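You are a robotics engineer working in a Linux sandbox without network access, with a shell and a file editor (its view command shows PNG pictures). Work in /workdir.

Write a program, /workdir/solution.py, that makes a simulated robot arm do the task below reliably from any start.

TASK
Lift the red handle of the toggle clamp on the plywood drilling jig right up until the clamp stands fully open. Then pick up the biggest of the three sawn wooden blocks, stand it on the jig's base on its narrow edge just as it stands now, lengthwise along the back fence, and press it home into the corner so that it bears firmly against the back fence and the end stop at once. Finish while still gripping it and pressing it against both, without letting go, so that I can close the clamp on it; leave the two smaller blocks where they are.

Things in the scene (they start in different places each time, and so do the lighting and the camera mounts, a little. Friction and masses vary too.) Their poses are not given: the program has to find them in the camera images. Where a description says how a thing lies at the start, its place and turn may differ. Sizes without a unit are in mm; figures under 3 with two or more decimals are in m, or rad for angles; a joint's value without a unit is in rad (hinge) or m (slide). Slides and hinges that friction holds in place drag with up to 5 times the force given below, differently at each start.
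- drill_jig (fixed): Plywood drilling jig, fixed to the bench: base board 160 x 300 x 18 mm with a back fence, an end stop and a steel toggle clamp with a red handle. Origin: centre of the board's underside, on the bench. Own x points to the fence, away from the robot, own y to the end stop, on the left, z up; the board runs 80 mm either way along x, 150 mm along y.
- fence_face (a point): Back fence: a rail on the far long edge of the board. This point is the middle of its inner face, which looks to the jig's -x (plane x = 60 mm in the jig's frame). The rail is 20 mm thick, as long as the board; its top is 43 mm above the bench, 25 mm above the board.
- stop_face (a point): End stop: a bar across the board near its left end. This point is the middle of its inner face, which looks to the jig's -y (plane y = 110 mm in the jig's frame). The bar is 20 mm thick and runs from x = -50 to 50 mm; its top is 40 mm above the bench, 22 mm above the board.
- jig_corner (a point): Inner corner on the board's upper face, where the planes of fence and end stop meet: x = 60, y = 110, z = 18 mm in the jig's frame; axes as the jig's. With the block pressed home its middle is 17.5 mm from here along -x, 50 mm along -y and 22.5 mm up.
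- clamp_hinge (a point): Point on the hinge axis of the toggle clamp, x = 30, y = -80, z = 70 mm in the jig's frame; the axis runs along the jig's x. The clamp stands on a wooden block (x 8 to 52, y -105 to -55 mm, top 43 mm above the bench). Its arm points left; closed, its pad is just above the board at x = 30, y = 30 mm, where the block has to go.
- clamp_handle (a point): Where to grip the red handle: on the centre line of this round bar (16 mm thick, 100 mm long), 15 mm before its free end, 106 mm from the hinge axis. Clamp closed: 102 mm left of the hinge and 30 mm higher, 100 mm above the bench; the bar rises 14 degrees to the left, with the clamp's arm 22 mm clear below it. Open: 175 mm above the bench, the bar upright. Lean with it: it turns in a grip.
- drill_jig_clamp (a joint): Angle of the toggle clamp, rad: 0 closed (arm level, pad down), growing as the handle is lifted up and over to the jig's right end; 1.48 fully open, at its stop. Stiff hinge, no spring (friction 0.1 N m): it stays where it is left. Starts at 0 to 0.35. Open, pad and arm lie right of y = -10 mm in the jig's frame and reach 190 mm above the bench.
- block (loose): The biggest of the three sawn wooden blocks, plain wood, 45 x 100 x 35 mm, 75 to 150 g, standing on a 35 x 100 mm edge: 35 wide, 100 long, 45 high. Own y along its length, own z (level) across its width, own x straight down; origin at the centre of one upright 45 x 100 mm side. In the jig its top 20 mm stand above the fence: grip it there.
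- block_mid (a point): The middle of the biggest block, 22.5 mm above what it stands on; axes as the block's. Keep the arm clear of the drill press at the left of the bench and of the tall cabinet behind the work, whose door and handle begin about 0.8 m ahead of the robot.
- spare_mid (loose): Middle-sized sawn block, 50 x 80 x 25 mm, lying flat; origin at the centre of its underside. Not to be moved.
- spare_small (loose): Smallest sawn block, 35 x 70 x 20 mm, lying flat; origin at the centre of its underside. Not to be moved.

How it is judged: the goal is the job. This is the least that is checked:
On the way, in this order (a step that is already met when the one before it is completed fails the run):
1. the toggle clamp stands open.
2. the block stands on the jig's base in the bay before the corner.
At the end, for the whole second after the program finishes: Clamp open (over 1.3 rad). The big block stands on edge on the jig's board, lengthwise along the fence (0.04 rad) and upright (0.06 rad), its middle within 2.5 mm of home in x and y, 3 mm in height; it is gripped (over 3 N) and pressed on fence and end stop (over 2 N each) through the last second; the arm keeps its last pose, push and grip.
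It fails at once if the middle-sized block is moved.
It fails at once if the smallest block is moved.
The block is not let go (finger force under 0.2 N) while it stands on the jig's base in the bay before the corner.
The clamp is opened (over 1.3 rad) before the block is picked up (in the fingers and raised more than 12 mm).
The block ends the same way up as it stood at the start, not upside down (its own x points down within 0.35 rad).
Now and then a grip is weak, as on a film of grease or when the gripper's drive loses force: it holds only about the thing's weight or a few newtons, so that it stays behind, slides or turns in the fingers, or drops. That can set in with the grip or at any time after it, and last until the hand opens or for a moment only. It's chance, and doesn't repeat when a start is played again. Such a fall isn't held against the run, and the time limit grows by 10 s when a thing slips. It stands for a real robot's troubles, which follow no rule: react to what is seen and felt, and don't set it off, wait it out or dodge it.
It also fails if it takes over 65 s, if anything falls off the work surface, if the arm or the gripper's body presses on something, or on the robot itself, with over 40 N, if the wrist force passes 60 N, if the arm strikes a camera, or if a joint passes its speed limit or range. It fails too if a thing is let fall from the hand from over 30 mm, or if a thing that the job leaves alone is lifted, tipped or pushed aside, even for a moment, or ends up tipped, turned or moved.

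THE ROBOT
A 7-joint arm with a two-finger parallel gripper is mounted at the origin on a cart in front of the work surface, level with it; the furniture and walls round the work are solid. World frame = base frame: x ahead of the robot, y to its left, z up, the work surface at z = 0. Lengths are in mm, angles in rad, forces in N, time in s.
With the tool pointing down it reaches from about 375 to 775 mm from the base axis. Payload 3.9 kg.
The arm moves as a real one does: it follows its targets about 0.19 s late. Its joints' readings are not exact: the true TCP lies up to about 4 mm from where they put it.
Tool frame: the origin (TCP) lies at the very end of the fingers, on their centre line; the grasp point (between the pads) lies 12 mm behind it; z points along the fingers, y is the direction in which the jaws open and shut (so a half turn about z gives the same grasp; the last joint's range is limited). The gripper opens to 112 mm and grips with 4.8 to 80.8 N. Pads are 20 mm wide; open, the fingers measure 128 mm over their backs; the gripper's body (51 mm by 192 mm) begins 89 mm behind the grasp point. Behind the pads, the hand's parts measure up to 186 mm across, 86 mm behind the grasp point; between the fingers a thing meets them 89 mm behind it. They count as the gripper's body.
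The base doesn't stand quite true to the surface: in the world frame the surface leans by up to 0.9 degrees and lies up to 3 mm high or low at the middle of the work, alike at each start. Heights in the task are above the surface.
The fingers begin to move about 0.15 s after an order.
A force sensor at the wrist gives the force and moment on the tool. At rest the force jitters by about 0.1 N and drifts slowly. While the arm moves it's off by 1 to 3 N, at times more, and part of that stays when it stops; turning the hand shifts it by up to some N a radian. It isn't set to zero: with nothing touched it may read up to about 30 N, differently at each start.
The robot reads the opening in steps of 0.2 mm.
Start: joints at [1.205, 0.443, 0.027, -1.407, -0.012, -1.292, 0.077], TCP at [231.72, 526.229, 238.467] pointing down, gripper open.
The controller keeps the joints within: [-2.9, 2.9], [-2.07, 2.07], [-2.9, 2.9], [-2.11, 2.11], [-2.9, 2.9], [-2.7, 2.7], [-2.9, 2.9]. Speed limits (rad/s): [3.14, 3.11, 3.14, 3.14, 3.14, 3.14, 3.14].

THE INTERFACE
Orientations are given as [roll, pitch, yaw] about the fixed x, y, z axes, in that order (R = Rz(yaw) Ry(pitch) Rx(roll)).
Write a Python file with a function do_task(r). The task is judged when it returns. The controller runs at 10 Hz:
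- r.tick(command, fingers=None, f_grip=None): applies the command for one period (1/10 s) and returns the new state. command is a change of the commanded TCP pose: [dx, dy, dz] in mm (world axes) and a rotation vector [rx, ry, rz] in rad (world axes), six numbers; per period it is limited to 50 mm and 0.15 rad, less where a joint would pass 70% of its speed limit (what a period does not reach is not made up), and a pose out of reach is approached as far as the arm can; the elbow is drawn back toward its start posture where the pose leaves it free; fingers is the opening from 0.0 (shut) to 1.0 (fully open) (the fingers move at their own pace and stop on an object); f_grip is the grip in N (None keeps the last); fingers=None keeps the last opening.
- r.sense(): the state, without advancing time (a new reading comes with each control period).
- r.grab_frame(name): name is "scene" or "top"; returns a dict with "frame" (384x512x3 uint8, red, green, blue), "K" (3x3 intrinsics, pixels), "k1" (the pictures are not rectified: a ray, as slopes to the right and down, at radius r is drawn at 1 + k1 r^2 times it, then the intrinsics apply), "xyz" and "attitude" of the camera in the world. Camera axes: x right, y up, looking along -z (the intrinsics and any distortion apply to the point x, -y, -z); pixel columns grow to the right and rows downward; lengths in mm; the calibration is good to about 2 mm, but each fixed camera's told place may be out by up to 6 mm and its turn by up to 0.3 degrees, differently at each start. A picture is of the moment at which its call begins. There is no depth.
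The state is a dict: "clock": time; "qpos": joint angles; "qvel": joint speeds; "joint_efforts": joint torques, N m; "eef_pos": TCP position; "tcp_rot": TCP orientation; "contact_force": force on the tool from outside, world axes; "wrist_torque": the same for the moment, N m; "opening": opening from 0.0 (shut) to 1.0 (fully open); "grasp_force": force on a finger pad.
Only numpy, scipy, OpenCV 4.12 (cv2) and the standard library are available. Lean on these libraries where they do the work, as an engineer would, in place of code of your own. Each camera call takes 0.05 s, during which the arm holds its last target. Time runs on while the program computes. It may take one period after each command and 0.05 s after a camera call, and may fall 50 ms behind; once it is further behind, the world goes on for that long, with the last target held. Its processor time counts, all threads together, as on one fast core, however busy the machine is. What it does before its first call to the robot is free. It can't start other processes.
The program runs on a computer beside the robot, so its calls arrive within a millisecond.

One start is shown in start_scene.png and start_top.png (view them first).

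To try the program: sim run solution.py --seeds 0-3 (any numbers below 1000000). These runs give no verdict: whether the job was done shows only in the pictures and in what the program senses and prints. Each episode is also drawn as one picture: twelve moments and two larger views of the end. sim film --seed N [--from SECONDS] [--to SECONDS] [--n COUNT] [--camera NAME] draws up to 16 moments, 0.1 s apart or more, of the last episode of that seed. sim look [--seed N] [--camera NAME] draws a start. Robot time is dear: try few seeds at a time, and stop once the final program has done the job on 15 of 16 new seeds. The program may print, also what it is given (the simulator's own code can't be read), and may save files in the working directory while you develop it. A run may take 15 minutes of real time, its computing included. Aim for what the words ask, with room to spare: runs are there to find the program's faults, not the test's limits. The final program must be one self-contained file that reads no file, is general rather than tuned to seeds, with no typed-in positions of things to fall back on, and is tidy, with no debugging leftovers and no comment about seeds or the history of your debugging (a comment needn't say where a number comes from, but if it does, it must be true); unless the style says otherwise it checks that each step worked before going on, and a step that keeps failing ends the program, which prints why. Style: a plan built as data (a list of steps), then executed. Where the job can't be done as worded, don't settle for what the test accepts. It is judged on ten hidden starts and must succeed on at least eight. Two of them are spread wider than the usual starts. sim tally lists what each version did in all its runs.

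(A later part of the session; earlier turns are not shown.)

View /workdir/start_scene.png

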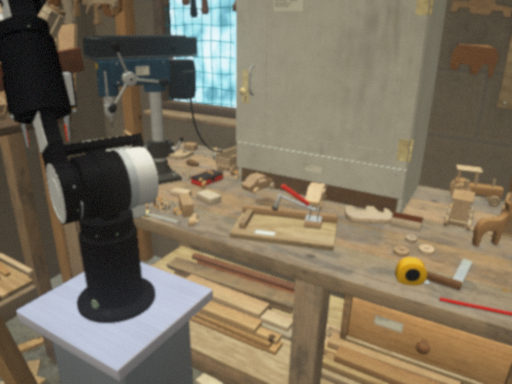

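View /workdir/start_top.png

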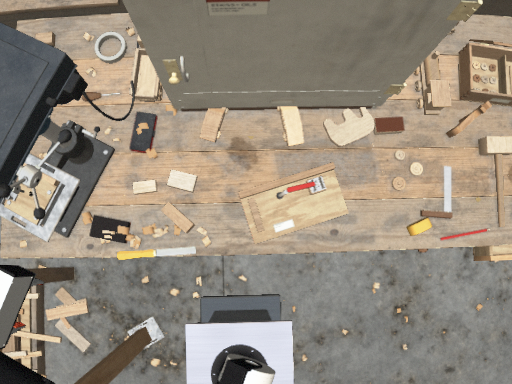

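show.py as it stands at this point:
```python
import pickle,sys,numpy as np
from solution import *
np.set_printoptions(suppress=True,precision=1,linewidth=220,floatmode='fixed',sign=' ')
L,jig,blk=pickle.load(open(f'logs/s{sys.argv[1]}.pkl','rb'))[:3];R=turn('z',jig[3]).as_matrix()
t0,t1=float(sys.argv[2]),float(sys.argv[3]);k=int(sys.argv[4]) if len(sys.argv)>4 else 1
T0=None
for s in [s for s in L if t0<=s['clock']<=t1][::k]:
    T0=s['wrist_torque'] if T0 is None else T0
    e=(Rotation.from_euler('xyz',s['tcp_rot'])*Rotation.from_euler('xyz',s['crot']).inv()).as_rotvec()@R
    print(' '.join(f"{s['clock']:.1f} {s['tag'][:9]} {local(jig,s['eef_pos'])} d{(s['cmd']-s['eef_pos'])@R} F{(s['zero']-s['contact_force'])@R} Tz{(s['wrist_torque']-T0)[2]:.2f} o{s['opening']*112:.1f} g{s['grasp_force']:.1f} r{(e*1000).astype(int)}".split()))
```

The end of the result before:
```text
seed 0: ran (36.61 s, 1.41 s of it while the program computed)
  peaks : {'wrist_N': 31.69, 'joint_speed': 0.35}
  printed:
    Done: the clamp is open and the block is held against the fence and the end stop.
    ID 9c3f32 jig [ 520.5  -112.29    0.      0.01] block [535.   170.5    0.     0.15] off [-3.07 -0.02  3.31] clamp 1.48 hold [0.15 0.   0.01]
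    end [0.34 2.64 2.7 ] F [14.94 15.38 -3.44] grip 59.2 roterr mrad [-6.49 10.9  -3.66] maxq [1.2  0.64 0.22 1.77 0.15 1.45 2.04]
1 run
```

```bash
cd /workdir; python3 show.py 0 5 14 2; python3 show.py 0 20 40; ls pics
```

View /workdir/pics/film_27_0.png

```text
5.0 grip_hand [ 31.5 6.8 159.5] d[ -1.5 -5.4 -29.0] F[ 0.4 0.5 0.6] Tz0.00 o55.9 g0.0 r[ 1 -2 0]
5.2 grip_hand [ 31.0 2.0 132.4] d[ -1.0 -2.8 -14.0] F[ 1.0 0.9 1.4] Tz0.00 o55.9 g0.0 r[ 1 0 1]
5.4 grip_hand [ 30.3 -0.1 121.0] d[-0.3 -0.6 -2.6] F[ 1.3 -0.4 1.0] Tz0.00 o55.9 g0.0 r[ 1 0 0]
5.6 grip_hand [ 30.4 -0.3 119.4] d[-0.4 -0.4 -1.0] F[ 1.1 -0.1 0.3] Tz0.00 o55.9 g0.0 r[ 1 0 0]
5.8 grip_hand [ 30.2 -0.4 118.7] d[-0.2 -0.4 -0.3] F[ 1.0 -0.2 0.5] Tz0.00 o55.9 g0.0 r[ 1 0 0]
6.0 grip_hand [ 30.0 -0.5 118.0] d[ 0.1 -0.3 0.4] F[ 0.1 -0.2 -0.0] Tz0.00 o53.3 g0.0 r[ 1 1 0]
6.2 grip_hand [ 29.8 -0.5 117.5] d[ 0.2 -0.3 0.9] F[ 0.1 -0.0 0.2] Tz0.00 o38.1 g0.0 r[ 1 2 0]
6.4 grip_hand [ 29.6 -0.5 117.0] d[ 0.3 -0.3 1.4] F[-0.1 -0.1 0.1] Tz0.00 o30.1 g0.0 r[ 1 3 0]
6.6 grip_hand [ 30.0 -0.5 118.2] d[-0.1 -0.3 0.2] F[ 0.1 -0.1 0.2] Tz0.01 o22.0 g0.1 r[ 1 1 0]
6.8 grip_hand [ 27.0 -0.5 118.0] d[ 1.9 -0.3 0.4] F[ 9.2 -2.0 -3.9] Tz-0.27 o15.4 g10.0 r[ 2 6 -1]
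7.0 grip_hand [ 26.9 -0.5 118.1] d[ 0.6 -0.3 0.3] F[ 3.8 0.0 3.0] Tz-0.06 o15.4 g9.9 r[ 1 5 0]
7.2 grip_hand [ 26.9 -0.5 118.2] d[-0.2 -0.3 0.2] F[ 2.6 1.0 7.5] Tz-0.01 o15.4 g9.9 r[ 1 2 0]
7.4 swing_han [ 27.0 -1.4 119.4] d[-0.4 -3.8 4.1] F[ 5.7 -4.7 4.6] Tz-0.14 o15.4 g15.8 r[-6 0 1]
7.6 swing_han [ 26.9 -4.0 123.2] d[-0.6 -5.5 5.5] F[-0.7 -4.7 5.9] Tz0.11 o15.4 g15.9 r[-8 -1 3]
7.8 swing_han [ 26.9 -9.1 129.3] d[-0.5 -5.1 4.2] F[-0.6 -6.1 4.0] Tz0.12 o15.4 g15.9 r[-8 -1 1]
8.0 swing_han [ 26.9 -13.8 134.2] d[-0.5 -5.4 3.9] F[ 0.0 -5.6 3.5] Tz0.11 o15.4 g15.9 r[-8 -1 0]
8.2 swing_han [ 26.8 -18.8 138.8] d[-0.4 -5.6 3.6] F[ 0.4 -6.0 2.9] Tz0.09 o15.4 g15.9 r[-8 -1 0]
8.4 swing_han [ 26.8 -24.1 143.0] d[-0.4 -5.9 3.2] F[-0.2 -5.5 3.0] Tz0.09 o15.4 g15.9 r[-8 -1 0]
8.6 swing_han [ 26.8 -29.8 146.8] d[-0.4 -6.1 2.7] F[-0.5 -5.1 3.5] Tz0.09 o15.4 g16.0 r[-8 -1 0]
8.8 swing_han [ 26.8 -35.6 150.2] d[-0.3 -6.3 2.2] F[-0.8 -5.5 3.7] Tz0.07 o15.4 g16.0 r[-8 -1 0]
9.0 swing_han [ 26.8 -42.8 153.8] d[-0.2 -5.5 0.7] F[-2.1 -1.2 11.9] Tz0.04 o15.4 g15.9 r[-9 -2 0]
9.2 swing_han [ 26.8 -49.9 157.1] d[-0.0 -5.2 -2.0] F[-2.6 1.1 19.2] Tz-0.00 o15.4 g15.9 r[-10 -4 -1]
9.4 swing_han [ 26.9 -54.0 158.1] d[ 0.1 -8.0 -2.9] F[ 3.1 -7.2 -3.2] Tz0.07 o15.4 g16.0 r[-6 -1 0]
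9.6 swing_han [ 26.9 -60.3 159.6] d[-0.3 -8.3 -2.7] F[ 3.0 -7.3 -6.7] Tz0.11 o15.4 g16.0 r[-6 0 1]
9.8 swing_han [ 27.0 -67.2 160.8] d[-0.7 -8.0 -2.7] F[ 2.1 -6.4 -2.5] Tz0.06 o15.4 g15.9 r[-6 -1 1]
10.0 swing_han [ 27.0 -74.0 161.5] d[-0.9 -7.9 -3.1] F[ 1.3 -6.5 0.6] Tz0.03 o15.4 g16.0 r[-6 -2 1]
10.2 swing_han [ 27.0 -80.7 161.8] d[-1.0 -7.9 -3.8] F[ 0.7 -6.4 0.1] Tz0.00 o15.4 g16.0 r[-7 -2 1]
10.4 swing_han [ 27.1 -87.4 161.6] d[-1.1 -7.8 -4.5] F[ 0.5 -6.5 -1.4] Tz-0.02 o15.4 g16.0 r[-7 -3 1]
10.6 swing_han [ 27.1 -93.7 160.9] d[-1.1 -4.4 -4.3] F[-0.4 -5.3 -2.0] Tz-0.03 o15.4 g16.0 r[-4 -3 0]
10.8 swing_han [ 27.1 -97.0 160.4] d[-1.1 -4.0 -4.3] F[-0.1 -5.6 -1.8] Tz-0.04 o15.4 g16.0 r[-2 -3 0]
11.0 swing_han [ 27.1 -99.8 159.9] d[-1.1 -4.0 -4.4] F[-0.5 -5.9 -1.2] Tz-0.05 o15.4 g16.0 r[-2 -3 1]
11.2 swing_han [ 27.2 -102.6 159.3] d[-1.1 -3.9 -4.6] F[ 0.0 -6.2 -1.4] Tz-0.05 o15.4 g16.0 r[-2 -3 1]
11.4 swing_han [ 27.2 -102.9 159.1] d[-1.1 -6.3 -5.1] F[ 1.2 -11.9 -7.6] Tz0.00 o15.4 g16.0 r[ 1 -2 2]
11.6 leave_han [ 27.0 -104.8 158.7] d[-0.9 -4.4 -4.8] F[ 1.4 -0.0 -1.4] Tz-0.02 o18.0 g0.0 r[ 5 -2 2]
11.8 leave_han [ 26.0 -109.5 156.8] d[ 0.1 -0.7 1.6] F[ 0.0 0.0 -0.8] Tz-0.02 o41.2 g0.0 r[ 2 0 -2]
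12.0 leave_han [ 26.7 -111.1 160.9] d[-0.6 -4.7 24.3] F[ 0.2 0.2 0.2] Tz-0.02 o55.6 g0.0 r[ 2 0 0]
12.2 leave_han [ 26.5 -116.2 185.2] d[-0.4 -6.4 32.4] F[ 0.0 0.7 -1.4] Tz-0.04 o55.9 g0.0 r[ 4 4 0]
12.4 leave_han [ 27.0 -122.7 214.7] d[-0.9 -3.2 18.6] F[ 0.7 -0.6 -0.9] Tz-0.03 o55.9 g0.0 r[ 3 2 0]
12.7 feel_boar [ 26.4 -125.5 232.1] d[-0.3 -0.4 1.7] F[ 0.1 0.0 -1.1] Tz-0.03 o55.9 g0.0 r[ 2 0 0]
12.9 feel_boar [ 26.2 -125.5 234.1] d[-0.2 -0.4 0.9] F[ 0.0 0.0 -0.8] Tz-0.04 o55.9 g0.0 r[ 1 0 0]
13.1 feel_boar [ 25.7 -125.3 236.8] d[-1.1 22.8 -1.8] F[ 0.4 1.1 -1.3] Tz-0.03 o53.3 g0.0 r[ 4 0 -4]
13.3 feel_boar [ 25.1 -96.3 236.1] d[-3.9 47.9 -1.1] F[-0.2 0.9 -0.3] Tz-0.03 o30.1 g0.0 r[23 0 -3]
13.5 feel_boar [ 22.6 -43.7 237.0] d[-5.2 55.5 -2.0] F[ 0.4 -0.9 -0.3] Tz-0.02 o5.2 g0.0 r[31 1 -3]
13.7 feel_boar [ 19.2 13.7 237.7] d[-4.4 39.9 -2.7] F[ 0.9 -0.7 -0.3] Tz-0.02 o0.5 g0.0 r[ 30 1 0]
13.9 feel_boar [ 16.6 51.9 237.7] d[-2.1 8.1 -7.5] F[ 0.7 -0.6 -0.9] Tz-0.02 o0.5 g0.0 r[ 16 0 4]
20.0 feel_bloc [ 13.5 282.7 60.0] d[-0.0 -0.0 -1.6] F[ 0.2 -0.1 0.2] Tz0.00 o0.5 g0.0 r[ 0 0 0]
20.1 feel_bloc [ 13.4 282.7 59.4] d[ 0.1 -0.0 -2.1] F[-0.2 0.1 -0.0] Tz-0.00 o0.5 g0.0 r[ 0 0 0]
20.2 feel_bloc [ 13.5 282.8 58.6] d[ 0.0 -0.1 -2.3] F[ 0.3 -0.1 0.1] Tz0.00 o0.5 g0.0 r[ 0 0 0]
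20.3 feel_bloc [ 13.5 282.9 57.7] d[-0.1 -0.2 -2.4] F[ 0.2 -0.2 0.3] Tz-0.00 o0.5 g0.0 r[ 1 0 0]
20.4 feel_bloc [ 13.7 283.0 56.8] d[-0.2 -0.3 -2.5] F[ 0.2 -0.0 0.2] Tz0.01 o0.5 g0.0 r[ 1 0 0]
20.5 feel_bloc [ 13.9 283.0 55.9] d[-0.4 -0.4 -2.6] F[-0.0 0.2 0.5] Tz0.00 o0.5 g0.0 r[ 1 0 0]
20.6 feel_bloc [ 14.1 283.1 55.0] d[-0.6 -0.4 -2.7] F[-0.3 0.0 0.3] Tz-0.00 o0.5 g0.0 r[ 1 0 0]
20.7 feel_bloc [ 14.3 283.2 54.1] d[-0.8 -0.5 -2.8] F[-0.3 -0.1 0.6] Tz0.00 o0.5 g0.0 r[ 1 0 0]
20.8 feel_bloc [ 13.9 283.1 52.9] d[-0.4 -0.4 -2.6] F[ 0.5 0.1 0.2] Tz0.00 o0.5 g0.0 r[ 1 0 0]
20.9 feel_bloc [ 13.8 283.0 51.9] d[-0.3 -0.4 -2.5] F[ 0.3 0.1 0.5] Tz-0.00 o0.5 g0.0 r[ 1 0 0]
21.0 feel_bloc [ 13.7 283.0 50.8] d[-0.2 -0.3 -2.5] F[ 0.4 -0.1 0.3] Tz0.00 o0.5 g0.0 r[ 1 0 0]
21.1 feel_bloc [ 13.7 283.0 49.8] d[-0.2 -0.3 -2.5] F[-0.1 0.1 -0.1] Tz0.01 o0.5 g0.0 r[ 1 0 0]
21.2 feel_bloc [ 13.7 283.0 49.6] d[-0.3 -0.3 -3.3] F[ 2.8 -0.2 -13.5] Tz0.00 o0.5 g6.8 r[ 1 0 0]
21.3 feel_bloc [ 13.7 283.0 49.6] d[-0.3 -0.3 0.7] F[ 3.7 -0.6 -18.3] Tz0.01 o0.5 g9.3 r[ 1 0 0]
21.4 feel_bloc [ 13.7 283.0 49.6] d[-0.2 -0.3 3.7] F[ 1.5 -1.1 -14.7] Tz-0.00 o0.5 g7.3 r[ 1 0 0]
21.5 grip_bloc [ 13.7 283.0 49.6] d[-0.2 -0.3 3.7] F[ -0.7 -1.3 -11.0] Tz-0.01 o0.5 g5.6 r[ 1 0 0]
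21.6 grip_bloc [ 12.7 282.8 49.6] d[ 0.8 -0.1 3.7] F[ 3.8 -1.0 -14.5] Tz0.01 o3.1 g7.4 r[ 0 1 0]
21.7 grip_bloc [ 11.5 282.1 49.7] d[ 1.9 0.5 3.6] F[ 4.5 0.1 -17.2] Tz0.01 o14.0 g8.8 r[ 0 4 0]
21.8 grip_bloc [ 11.7 282.1 50.3] d[ 1.8 0.6 3.0] F[ 6.3 -1.0 -33.1] Tz0.03 o26.3 g16.3 r[ 0 5 0]
21.9 grip_bloc [ 12.8 282.5 51.0] d[ 0.6 0.2 2.3] F[ 1.2 -2.0 -25.8] Tz0.06 o38.6 g12.3 r[ 0 2 1]
22.0 grip_bloc [ 12.8 282.7 51.0] d[ 0.7 -0.0 2.3] F[ -0.7 -2.1 -14.5] Tz0.07 o51.1 g7.0 r[ 0 2 1]
22.1 grip_bloc [ 12.3 282.8 50.8] d[ 1.1 -0.1 1.4] F[ 0.1 -0.2 -0.5] Tz0.02 o61.8 g0.3 r[ 0 3 0]
22.2 grip_bloc [ 12.3 282.5 50.8] d[ 1.1 0.1 -1.4] F[ 0.0 0.1 0.4] Tz0.00 o63.7 g0.0 r[ 0 3 0]
22.3 grip_bloc [ 12.4 282.4 50.8] d[ 1.1 0.3 -5.3] F[ 0.5 0.1 0.3] Tz0.00 o63.9 g0.0 r[ 0 3 0]
22.4 grip_bloc [ 14.2 283.1 50.3] d[-0.7 -0.4 -8.9] F[ 0.0 -0.1 -0.1] Tz0.01 o63.9 g0.0 r[ 2 -1 0]
22.5 grip_bloc [ 15.1 283.5 47.1] d[-1.7 -0.8 -9.6] F[ 0.1 -0.2 -0.3] Tz0.00 o63.9 g0.0 r[ 2 -3 0]
22.6 grip_bloc [ 14.4 283.3 42.5] d[-0.9 -0.7 -7.8] F[ 1.1 0.2 -0.0] Tz-0.00 o63.9 g0.0 r[ 2 -1 0]
22.7 grip_bloc [ 14.0 283.1 38.5] d[-0.5 -0.5 -4.9] F[-0.3 0.0 0.4] Tz-0.00 o63.9 g0.0 r[ 1 0 0]
22.8 grip_bloc [ 13.7 283.0 35.9] d[-0.2 -0.3 -2.3] F[ 0.2 -0.2 0.5] Tz-0.00 o63.9 g0.0 r[ 1 0 0]
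22.9 grip_bloc [ 13.7 283.0 34.8] d[-0.2 -0.3 -1.2] F[ 0.3 -0.4 0.0] Tz-0.00 o63.9 g0.0 r[ 1 0 0]
23.0 grip_bloc [ 13.7 283.0 34.5] d[-0.3 -0.3 -0.9] F[ 0.3 -0.2 0.0] Tz0.00 o63.9 g0.0 r[ 1 0 0]
23.1 grip_bloc [ 13.8 283.0 34.5] d[-0.3 -0.3 -0.8] F[ 0.1 0.1 0.0] Tz0.01 o63.9 g0.0 r[ 1 0 0]
23.2 grip_bloc [ 13.7 283.0 34.4] d[-0.2 -0.3 -0.7] F[ 0.2 -0.0 0.1] Tz0.00 o63.9 g0.0 r[ 1 0 0]
23.3 grip_bloc [ 13.6 283.0 34.3] d[-0.1 -0.3 -0.7] F[ 0.0 -0.1 0.1] Tz0.00 o63.9 g0.0 r[ 1 0 0]
23.4 grip_bloc [ 13.5 282.9 34.2] d[-0.0 -0.2 -0.6] F[ 0.1 0.0 0.0] Tz-0.01 o61.3 g0.0 r[ 1 0 0]
23.5 grip_bloc [ 13.4 282.9 34.2] d[ 0.0 -0.2 -0.5] F[-0.0 -0.1 -0.0] Tz-0.00 o52.6 g0.0 r[ 1 0 0]
23.6 grip_bloc [ 13.4 282.9 34.1] d[ 0.1 -0.2 -0.5] F[-0.1 0.1 0.1] Tz0.01 o46.9 g0.0 r[ 1 0 0]
23.7 grip_bloc [ 13.3 282.8 34.1] d[ 0.2 -0.1 -0.4] F[ 0.1 0.2 0.1] Tz0.00 o41.9 g0.0 r[ 1 0 0]
23.8 grip_bloc [ 13.3 282.8 34.1] d[ 0.2 -0.1 -0.4] F[-0.8 0.0 0.2] Tz-0.00 o36.9 g0.1 r[ 1 0 0]
23.9 grip_bloc [ 13.2 282.8 34.0] d[ 0.3 -0.1 -0.4] F[-0.3 0.3 -0.2] Tz-0.01 o34.6 g59.5 r[ 1 0 0]
24.0 grip_bloc [ 13.2 282.8 34.0] d[ 0.3 -0.1 -0.4] F[-0.1 0.1 -0.7] Tz0.00 o34.6 g59.5 r[ 1 0 0]
24.1 grip_bloc [ 13.1 282.7 34.0] d[ 0.3 -0.1 -0.4] F[-0.5 -0.1 -1.1] Tz0.00 o34.6 g59.5 r[ 1 0 0]
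24.2 grip_bloc [ 13.1 282.7 34.0] d[ 0.4 -0.1 -0.4] F[-0.6 -0.1 -1.4] Tz0.01 o34.6 g59.6 r[ 1 0 0]
24.3 lift_bloc [ 13.1 282.7 34.0] d[ 0.4 -0.0 0.8] F[-0.5 0.1 -1.4] Tz0.00 o34.6 g59.6 r[ 1 0 0]
24.4 lift_bloc [ 13.0 282.7 34.0] d[ 0.4 -0.0 4.0] F[-0.4 -0.0 -0.9] Tz-0.00 o34.6 g59.5 r[ 1 0 0]
24.5 lift_bloc [ 13.0 282.8 34.2] d[ 0.5 -0.1 8.8] F[-0.1 0.4 1.0] Tz0.01 o34.6 g59.5 r[ 0 1 0]
24.6 lift_bloc [ 11.9 282.4 35.6] d[ 1.6 0.3 13.6] F[-0.5 -0.1 1.4] Tz0.00 o34.6 g59.5 r[ 0 6 0]
24.7 lift_bloc [ 12.0 282.4 40.9] d[ 1.5 0.3 15.3] F[ 0.7 0.3 1.7] Tz0.00 o34.6 g59.5 r[ 0 6 0]
24.8 lift_bloc [ 12.9 282.6 48.8] d[ 0.6 0.0 14.9] F[ 0.7 -0.2 1.3] Tz0.00 o34.6 g59.5 r[ 0 3 0]
24.9 lift_bloc [ 13.4 282.9 57.0] d[ 0.0 -0.2 14.1] F[ 0.3 -0.4 1.3] Tz0.01 o34.6 g59.5 r[ 0 1 0]
25.0 lift_bloc [ 13.7 283.0 65.0] d[-0.2 -0.3 13.1] F[ 0.3 0.9 1.2] Tz-0.01 o34.6 g59.5 r[ 1 0 0]
25.1 lift_bloc [ 13.8 283.0 72.5] d[-0.3 -0.4 11.8] F[-0.1 0.0 1.8] Tz0.01 o34.6 g59.5 r[ 1 0 0]
25.2 lift_bloc [ 13.8 283.1 79.3] d[-0.3 -0.4 9.9] F[-0.3 0.5 0.6] Tz0.00 o34.6 g59.5 r[ 1 0 0]
25.3 lift_bloc [ 13.8 283.1 85.1] d[-0.3 -0.4 7.4] F[ 0.0 0.1 0.6] Tz0.00 o34.6 g59.5 r[ 1 0 0]
25.4 lift_bloc [ 13.8 283.0 89.6] d[-0.4 -0.4 4.0] F[-0.1 -0.4 1.0] Tz-0.00 o34.6 g59.5 r[ 1 0 0]
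25.5 lift_bloc [ 13.8 283.1 92.4] d[-0.3 -0.4 1.2] F[-0.2 0.5 0.8] Tz0.00 o34.6 g59.5 r[ 1 0 0]
25.6 lift_bloc [ 13.7 283.0 93.6] d[-0.2 -0.3 0.1] F[-0.2 0.3 1.1] Tz0.00 o34.6 g59.5 r[ 1 0 0]
25.7 carry_blo [ 13.6 282.9 93.9] d[ 0.1 -3.7 -0.3] F[ 0.4 0.0 0.0] Tz0.01 o34.6 g59.5 r[ 1 0 0]
25.8 carry_blo [ 13.8 282.6 94.3] d[ 0.6 -12.9 -0.6] F[ 0.1 0.2 0.0] Tz0.00 o34.6 g59.5 r[ 1 0 4]
25.9 carry_blo [ 14.6 280.2 95.2] d[ 0.7 -25.2 -1.6] F[ 0.3 -1.2 0.0] Tz-0.00 o34.6 g59.5 r[ 2 -1 10]
26.0 carry_blo [ 15.3 269.5 95.7] d[ 1.3 -33.3 -2.1] F[ 0.7 -0.7 -0.4] Tz0.01 o34.6 g59.5 r[ 2 0 13]
26.1 carry_blo [ 15.9 252.7 95.2] d[ 2.2 -38.4 -1.5] F[-0.6 0.3 -0.5] Tz0.01 o34.6 g59.5 r[ 1 0 13]
26.2 carry_blo [ 17.5 232.7 94.9] d[ 2.3 -42.3 -1.2] F[ 0.3 0.2 1.2] Tz0.00 o34.6 g59.5 r[ 1 0 13]
26.3 carry_blo [ 19.1 210.4 94.8] d[ 2.4 -45.1 -1.2] F[-0.1 -0.3 0.6] Tz-0.00 o34.6 g59.5 r[ 0 0 13]
26.4 carry_blo [ 20.8 186.8 94.9] d[ 2.3 -46.4 -1.3] F[-0.9 0.6 0.2] Tz-0.00 o34.6 g59.5 r[ 1 0 13]
26.5 carry_blo [ 22.5 162.2 95.0] d[ 2.3 -45.8 -1.4] F[-0.5 -0.8 0.2] Tz-0.00 o34.6 g59.5 r[ 0 0 13]
26.6 carry_blo [ 23.6 137.8 95.2] d[ 2.7 -43.3 -1.6] F[ 0.3 -0.8 -0.9] Tz0.01 o34.6 g59.5 r[ 0 0 13]
26.7 carry_blo [ 23.7 114.4 95.5] d[ 3.9 -38.7 -1.8] F[ 1.1 0.1 0.9] Tz0.00 o34.6 g59.5 r[ 1 0 11]
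26.8 carry_blo [ 25.9 93.3 97.2] d[ 2.7 -32.3 -3.5] F[ 1.0 0.6 0.5] Tz-0.01 o34.6 g59.5 r[ 1 -5 9]
26.9 carry_blo [ 28.0 75.3 98.1] d[ 1.2 -23.8 -4.5] F[-0.1 -0.6 0.5] Tz-0.01 o34.6 g59.5 r[ 0 -8 7]
27.0 carry_blo [ 28.8 61.7 97.5] d[ 0.7 -13.7 -3.8] F[ 0.1 1.3 -0.3] Tz-0.00 o34.6 g59.5 r[ 0 -6 4]
27.1 set_block [ 29.2 53.3 96.1] d[ 0.2 -5.3 -2.5] F[-1.2 0.1 0.6] Tz0.00 o34.6 g59.5 r[ 0 -3 1]
27.2 set_block [ 29.1 49.2 95.1] d[ 0.3 -1.2 -1.5] F[ 0.2 0.1 0.2] Tz-0.00 o34.6 g59.5 r[ 0 -1 -1]
27.3 set_block [ 29.0 47.6 94.8] d[ 0.4 0.4 -1.1] F[-0.6 -0.1 0.8] Tz-0.00 o34.6 g59.5 r[ 0 0 -3]
27.4 set_block [ 29.0 47.1 94.7] d[ 0.4 0.9 -1.0] F[-0.3 0.2 0.1] Tz0.01 o34.6 g59.5 r[ 1 0 -4]
27.5 set_block [ 29.3 48.2 94.4] d[ 0.1 -0.2 -0.8] F[-0.7 -0.6 -0.2] Tz-0.00 o34.6 g59.5 r[ 2 0 -2]
27.6 set_block [ 29.6 48.8 94.3] d[-0.1 -0.8 -4.1] F[ 0.4 -0.1 -0.3] Tz0.00 o34.6 g59.5 r[ 3 0 0]
27.7 set_block [ 29.5 48.7 93.5] d[-0.1 -0.7 -6.9] F[ 0.5 -0.1 -0.5] Tz0.00 o34.6 g59.5 r[ 2 0 0]
27.8 set_block [ 30.9 48.5 91.5] d[-1.4 -0.5 -8.4] F[-0.2 -0.1 -0.8] Tz-0.00 o34.6 g59.5 r[ 2 0 0]
27.9 set_block [ 31.2 48.4 87.9] d[-1.7 -0.4 -8.3] F[-0.3 0.5 -0.1] Tz0.00 o34.6 g59.5 r[ 1 -1 0]
28.0 set_block [ 30.3 48.3 83.9] d[-0.9 -0.3 -7.7] F[ 0.3 0.0 0.0] Tz0.00 o34.6 g59.5 r[ 1 0 0]
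28.1 set_block [ 30.0 48.3 80.1] d[-0.5 -0.3 -7.4] F[ 0.3 0.1 -0.0] Tz0.00 o34.6 g59.5 r[ 1 0 0]
28.2 set_block [ 29.9 48.3 76.5] d[-0.4 -0.3 -7.3] F[ 0.6 -0.5 -0.0] Tz-0.00 o34.6 g59.5 r[ 1 0 0]
28.3 set_block [ 29.8 48.3 72.9] d[-0.4 -0.3 -7.3] F[ 0.5 -0.1 -0.1] Tz-0.00 o34.6 g59.5 r[ 1 0 0]
28.4 set_block [ 29.7 48.3 69.4] d[-0.3 -0.3 -7.2] F[ 0.4 0.4 -0.4] Tz-0.00 o34.6 g59.5 r[ 1 0 0]
28.5 set_block [ 29.7 48.3 65.8] d[-0.3 -0.3 -7.2] F[ 0.6 0.5 -0.1] Tz0.01 o34.6 g59.5 r[ 1 0 0]
28.6 set_block [ 29.7 48.3 62.4] d[-0.2 -0.3 -6.0] F[ 0.1 0.1 0.4] Tz0.00 o34.6 g59.5 r[ 1 0 0]
28.7 set_block [ 29.6 48.3 59.3] d[-0.1 -0.3 -4.0] F[ 0.1 -0.4 0.1] Tz-0.01 o34.6 g59.5 r[ 1 0 0]
28.8 set_block [ 29.5 48.3 57.3] d[-0.1 -0.3 -3.0] F[ 0.3 -0.1 -0.1] Tz-0.00 o34.6 g59.5 r[ 1 0 0]
28.9 set_block [ 29.6 48.3 56.0] d[-0.2 -0.3 -2.7] F[ 0.5 -0.0 -0.2] Tz0.01 o34.6 g59.5 r[ 1 0 0]
29.0 set_block [ 29.7 48.3 54.9] d[-0.2 -0.3 -2.6] F[ 0.1 -0.0 -0.3] Tz-0.01 o34.6 g59.5 r[ 1 0 0]
29.1 set_block [ 29.7 48.3 53.9] d[-0.2 -0.3 -2.6] F[ 0.3 0.2 -0.3] Tz0.00 o34.6 g59.5 r[ 1 0 0]
29.2 set_block [ 29.7 48.3 52.9] d[-0.2 -0.3 -2.6] F[ 0.3 0.5 -0.0] Tz0.00 o34.6 g59.5 r[ 1 0 0]
29.3 set_block [ 29.7 48.3 51.8] d[-0.2 -0.3 -2.5] F[ 0.5 0.2 -0.3] Tz0.01 o34.6 g59.5 r[ 1 0 0]
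29.4 set_block [ 29.7 48.3 50.8] d[-0.2 -0.3 -2.5] F[ 0.7 0.2 -4.8] Tz0.01 o34.6 g59.5 r[ 1 0 0]
29.5 slide_to_ [ 29.7 48.3 50.8] d[ 0.7 -0.3 -2.4] F[ 2.8 -1.6 -14.1] Tz-0.01 o34.6 g59.6 r[ 1 0 0]
29.6 slide_to_ [ 29.8 48.3 50.8] d[ 1.7 -0.1 -1.9] F[ 3.1 -1.7 -16.3] Tz-0.01 o34.6 g59.6 r[ 1 0 0]
29.7 slide_to_ [ 29.8 48.3 50.8] d[ 2.6 0.1 -1.3] F[ 5.2 -2.5 -26.7] Tz0.00 o34.6 g59.6 r[ 0 0 0]
29.8 slide_to_ [ 30.2 48.2 50.8] d[ 3.3 0.5 -0.3] F[ 4.9 -1.6 -20.6] Tz0.00 o34.6 g59.6 r[ 0 0 0]
29.9 slide_to_ [ 31.3 48.0 50.8] d[ 3.1 0.8 0.4] F[ 3.6 -0.3 -16.1] Tz0.01 o34.6 g59.6 r[ 0 -1 0]
30.0 slide_to_ [ 32.1 48.1 50.8] d[ 3.4 0.8 1.0] F[ 2.3 0.6 -10.2] Tz0.01 o34.6 g59.5 r[ 0 0 0]
30.1 slide_to_ [ 33.0 48.4 50.9] d[ 3.4 0.4 1.2] F[ 1.5 0.9 -5.9] Tz0.02 o34.6 g59.5 r[ 0 0 0]
30.2 slide_to_ [ 34.1 48.9 50.9] d[ 3.4 -0.2 1.3] F[ 0.5 0.3 -0.3] Tz-0.00 o34.6 g59.5 r[ 1 0 0]
30.3 slide_to_ [ 35.5 49.4 51.3] d[ 3.0 -0.7 0.9] F[ 0.0 -0.2 -0.1] Tz0.00 o34.6 g59.5 r[ 1 0 0]
30.4 slide_to_ [ 37.1 49.1 51.9] d[ 2.4 -0.4 0.3] F[-0.2 0.2 0.0] Tz-0.00 o34.6 g59.5 r[ 1 0 0]
30.5 slide_to_ [ 38.4 49.1 52.2] d[ 2.1 -0.4 -0.2] F[ 0.2 0.1 0.1] Tz-0.00 o34.6 g59.5 r[ 1 0 0]
30.6 slide_to_ [ 39.3 49.1 52.3] d[ 2.1 -0.4 -0.4] F[ 1.5 0.1 -0.3] Tz-0.05 o34.6 g59.5 r[ 1 0 0]
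30.7 slide_to_ [ 39.5 49.0 52.2] d[ 3.0 -0.4 -0.3] F[ 3.6 -0.3 -0.7] Tz-0.14 o34.6 g59.5 r[ 1 2 0]
30.8 slide_to_ [ 39.6 49.0 52.0] d[ 3.9 -0.3 -0.1] F[ 6.4 -0.5 -1.4] Tz-0.26 o34.6 g59.4 r[ 1 4 -1]
30.9 slide_to_ [ 39.7 48.9 51.7] d[ 4.8 -0.2 0.1] F[ 8.1 -0.3 -1.7] Tz-0.33 o34.6 g59.4 r[ 1 7 -1]
31.0 slide_to_ [ 39.7 48.9 51.4] d[ 4.6 1.1 0.4] F[ 9.4 -0.2 -1.7] Tz-0.38 o34.6 g59.3 r[ 1 9 -2]
31.1 slide_to_ [ 39.8 49.0 51.3] d[ 4.2 2.4 0.5] F[ 9.9 0.4 -2.3] Tz-0.38 o34.6 g59.3 r[ 1 10 -2]
31.2 slide_to_ [ 39.8 49.0 51.3] d[ 3.9 3.7 0.5] F[ 9.8 0.7 -2.3] Tz-0.36 o34.6 g59.3 r[ 1 10 -4]
31.3 slide_to_ [ 39.8 49.0 51.3] d[ 3.6 5.0 0.5] F[ 9.5 0.8 -2.2] Tz-0.29 o34.6 g59.4 r[ 1 10 -5]
31.4 slide_to_ [ 39.8 49.0 51.3] d[ 3.3 6.3 0.5] F[10.2 1.0 -2.7] Tz-0.15 o34.6 g59.4 r[ 0 10 -7]
31.5 slide_to_ [ 39.8 49.0 51.3] d[ 3.0 7.6 0.6] F[10.7 2.2 -1.6] Tz-0.02 o34.6 g59.5 r[ 0 10 -8]
31.6 slide_to_ [ 39.9 49.6 51.3] d[ 2.6 8.3 0.5] F[12.4 2.9 -1.4] Tz0.02 o34.6 g59.5 r[ 0 10 -8]
31.7 slide_to_ [ 39.8 50.6 51.2] d[ 2.2 8.6 0.6] F[10.8 2.6 -2.0] Tz0.04 o34.6 g59.6 r[ 0 10 -9]
31.8 slide_to_ [ 39.8 51.8 51.1] d[ 1.9 8.6 0.7] F[ 9.2 3.2 -6.4] Tz0.05 o34.6 g59.6 r[ 0 11 -9]
31.9 slide_to_ [ 39.8 52.7 51.1] d[ 1.6 9.0 0.9] F[ 8.1 4.2 -10.3] Tz0.02 o34.6 g59.6 r[-1 11 -8]
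32.0 slide_to_ [ 39.7 53.6 51.1] d[ 1.5 9.4 1.2] F[ 8.3 4.6 -15.2] Tz0.02 o34.6 g59.6 r[-1 11 -8]
32.1 slide_to_ [ 39.7 54.6 51.0] d[ 1.3 9.8 1.8] F[ 7.6 5.1 -15.8] Tz0.02 o34.6 g59.6 r[-2 11 -8]
32.2 slide_to_ [ 39.7 56.0 51.1] d[ 1.2 9.7 2.3] F[ 6.1 3.7 -10.8] Tz0.01 o34.6 g59.6 r[-2 11 -8]
32.3 slide_to_ [ 39.7 57.6 51.1] d[ 1.1 9.4 2.6] F[ 4.6 3.0 -7.1] Tz-0.02 o34.6 g59.6 r[-1 10 -8]
32.4 slide_to_ [ 39.7 59.6 51.1] d[ 1.2 8.7 2.8] F[ 4.4 1.5 -5.1] Tz-0.09 o34.6 g59.5 r[-1 10 -7]
32.5 slide_to_ [ 39.6 62.0 51.3] d[ 1.2 7.6 2.8] F[ 4.1 0.5 -0.2] Tz-0.17 o34.6 g59.4 r[-1 9 -6]
32.6 slide_to_ [ 39.6 62.5 52.1] d[ 1.3 8.4 1.9] F[ 4.0 15.4 1.3] Tz-0.25 o34.6 g59.4 r[-3 7 -5]
32.7 press_hom [ 39.7 62.6 52.4] d[ 1.9 8.1 1.5] F[ 4.2 18.2 1.5] Tz-0.26 o34.6 g59.4 r[-4 7 -5]
32.8 press_hom [ 39.7 62.6 52.4] d[ 2.4 7.6 1.3] F[ 4.9 18.6 1.2] Tz-0.20 o34.6 g59.4 r[-5 7 -6]
32.9 press_hom [ 39.7 62.6 52.4] d[ 3.0 7.1 1.2] F[ 5.0 18.1 1.2] Tz-0.18 o34.6 g59.4 r[-5 7 -6]
33.0 press_hom [ 39.7 62.6 52.4] d[ 3.5 6.6 1.1] F[ 5.3 17.7 1.2] Tz-0.20 o34.6 g59.4 r[-5 7 -6]
33.1 press_hom [ 39.7 62.6 52.4] d[ 4.1 6.1 0.9] F[ 5.3 17.1 1.1] Tz-0.21 o34.6 g59.4 r[-5 7 -6]
33.2 press_hom [ 39.7 62.6 52.4] d[ 4.6 5.7 0.8] F[ 5.1 16.5 1.2] Tz-0.22 o34.6 g59.4 r[-5 7 -5]
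33.3 press_hom [ 39.7 62.6 52.4] d[ 5.1 5.4 0.6] F[ 7.5 15.9 2.6] Tz-0.23 o34.6 g59.4 r[-5 7 -5]
33.4 press_hom [ 39.7 62.6 52.5] d[ 5.5 5.2 0.4] F[ 8.7 15.5 3.6] Tz-0.22 o34.6 g59.4 r[-5 7 -6]
33.5 press_hom [ 39.7 62.6 52.8] d[ 5.8 5.0 -0.1] F[ 9.9 14.4 4.2] Tz-0.23 o34.6 g59.4 r[-5 8 -5]
33.6 press_hom [ 39.8 62.7 52.9] d[ 6.0 4.9 -0.5] F[ 10.5 14.2 4.5] Tz-0.24 o34.6 g59.4 r[-5 8 -5]
33.7 press_hom [ 39.8 62.6 53.1] d[ 6.2 4.9 -0.9] F[ 11.4 14.0 4.5] Tz-0.25 o34.6 g59.4 r[-5 8 -5]
33.8 press_hom [ 39.8 62.7 53.1] d[ 6.4 4.9 -1.2] F[ 12.2 13.6 1.4] Tz-0.27 o34.6 g59.4 r[-5 9 -6]
33.9 press_hom [ 39.8 62.7 53.1] d[ 6.5 4.9 -1.3] F[13.6 13.4 -2.0] Tz-0.27 o34.6 g59.4 r[-5 9 -5]
34.0 press_hom [ 39.8 62.7 53.0] d[ 6.5 5.0 -1.3] F[14.1 13.7 -2.8] Tz-0.27 o34.6 g59.4 r[-5 10 -5]
34.1 press_hom [ 39.8 62.6 53.0] d[ 6.5 5.1 -1.2] F[14.7 14.0 -3.5] Tz-0.40 o34.6 g59.3 r[-5 10 -5]
34.2 press_hom [ 39.8 62.6 53.0] d[ 6.4 5.1 -1.2] F[14.6 14.3 -3.4] Tz-0.40 o34.6 g59.3 r[-5 10 -4]
34.3 press_hom [ 39.8 62.6 53.0] d[ 6.4 5.1 -1.1] F[14.7 14.4 -3.4] Tz-0.43 o34.6 g59.3 r[-5 10 -4]
34.4 press_hom [ 39.8 62.7 53.0] d[ 6.4 5.0 -1.2] F[14.6 14.5 -3.3] Tz-0.44 o34.6 g59.3 r[-5 10 -4]
34.5 press_hom [ 39.8 62.6 53.0] d[ 6.4 5.0 -1.2] F[14.7 14.9 -3.3] Tz-0.46 o34.6 g59.3 r[-6 10 -4]
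34.6 press_hom [ 39.8 62.6 53.0] d[ 6.4 5.0 -1.1] F[14.8 14.9 -3.3] Tz-0.49 o34.6 g59.3 r[-6 10 -4]
34.7 press_hom [ 39.8 62.6 53.0] d[ 6.4 5.1 -1.1] F[14.7 15.0 -3.4] Tz-0.51 o34.6 g59.3 r[-6 10 -4]
34.8 press_hom [ 39.8 62.6 53.0] d[ 6.4 5.1 -1.1] F[14.6 15.1 -3.4] Tz-0.52 o34.6 g59.3 r[-6 10 -4]
34.9 press_hom [ 39.8 62.6 53.0] d[ 6.4 5.1 -1.2] F[14.8 15.1 -3.5] Tz-0.54 o34.6 g59.2 r[-6 10 -3]
35.0 press_hom [ 39.8 62.6 53.0] d[ 6.4 5.0 -1.2] F[14.8 15.3 -3.4] Tz-0.55 o34.6 g59.2 r[-6 10 -3]
35.1 press_hom [ 39.8 62.6 53.0] d[ 6.4 5.1 -1.2] F[14.7 15.3 -3.3] Tz-0.57 o34.6 g59.2 r[-6 10 -3]
35.2 press_hom [ 39.8 62.6 53.0] d[ 6.4 5.1 -1.2] F[14.9 15.4 -3.4] Tz-0.58 o34.6 g59.2 r[-6 10 -3]
film_25_0.png
film_26_19.png
film_27_0.png
look_1.png
look_2.png
```

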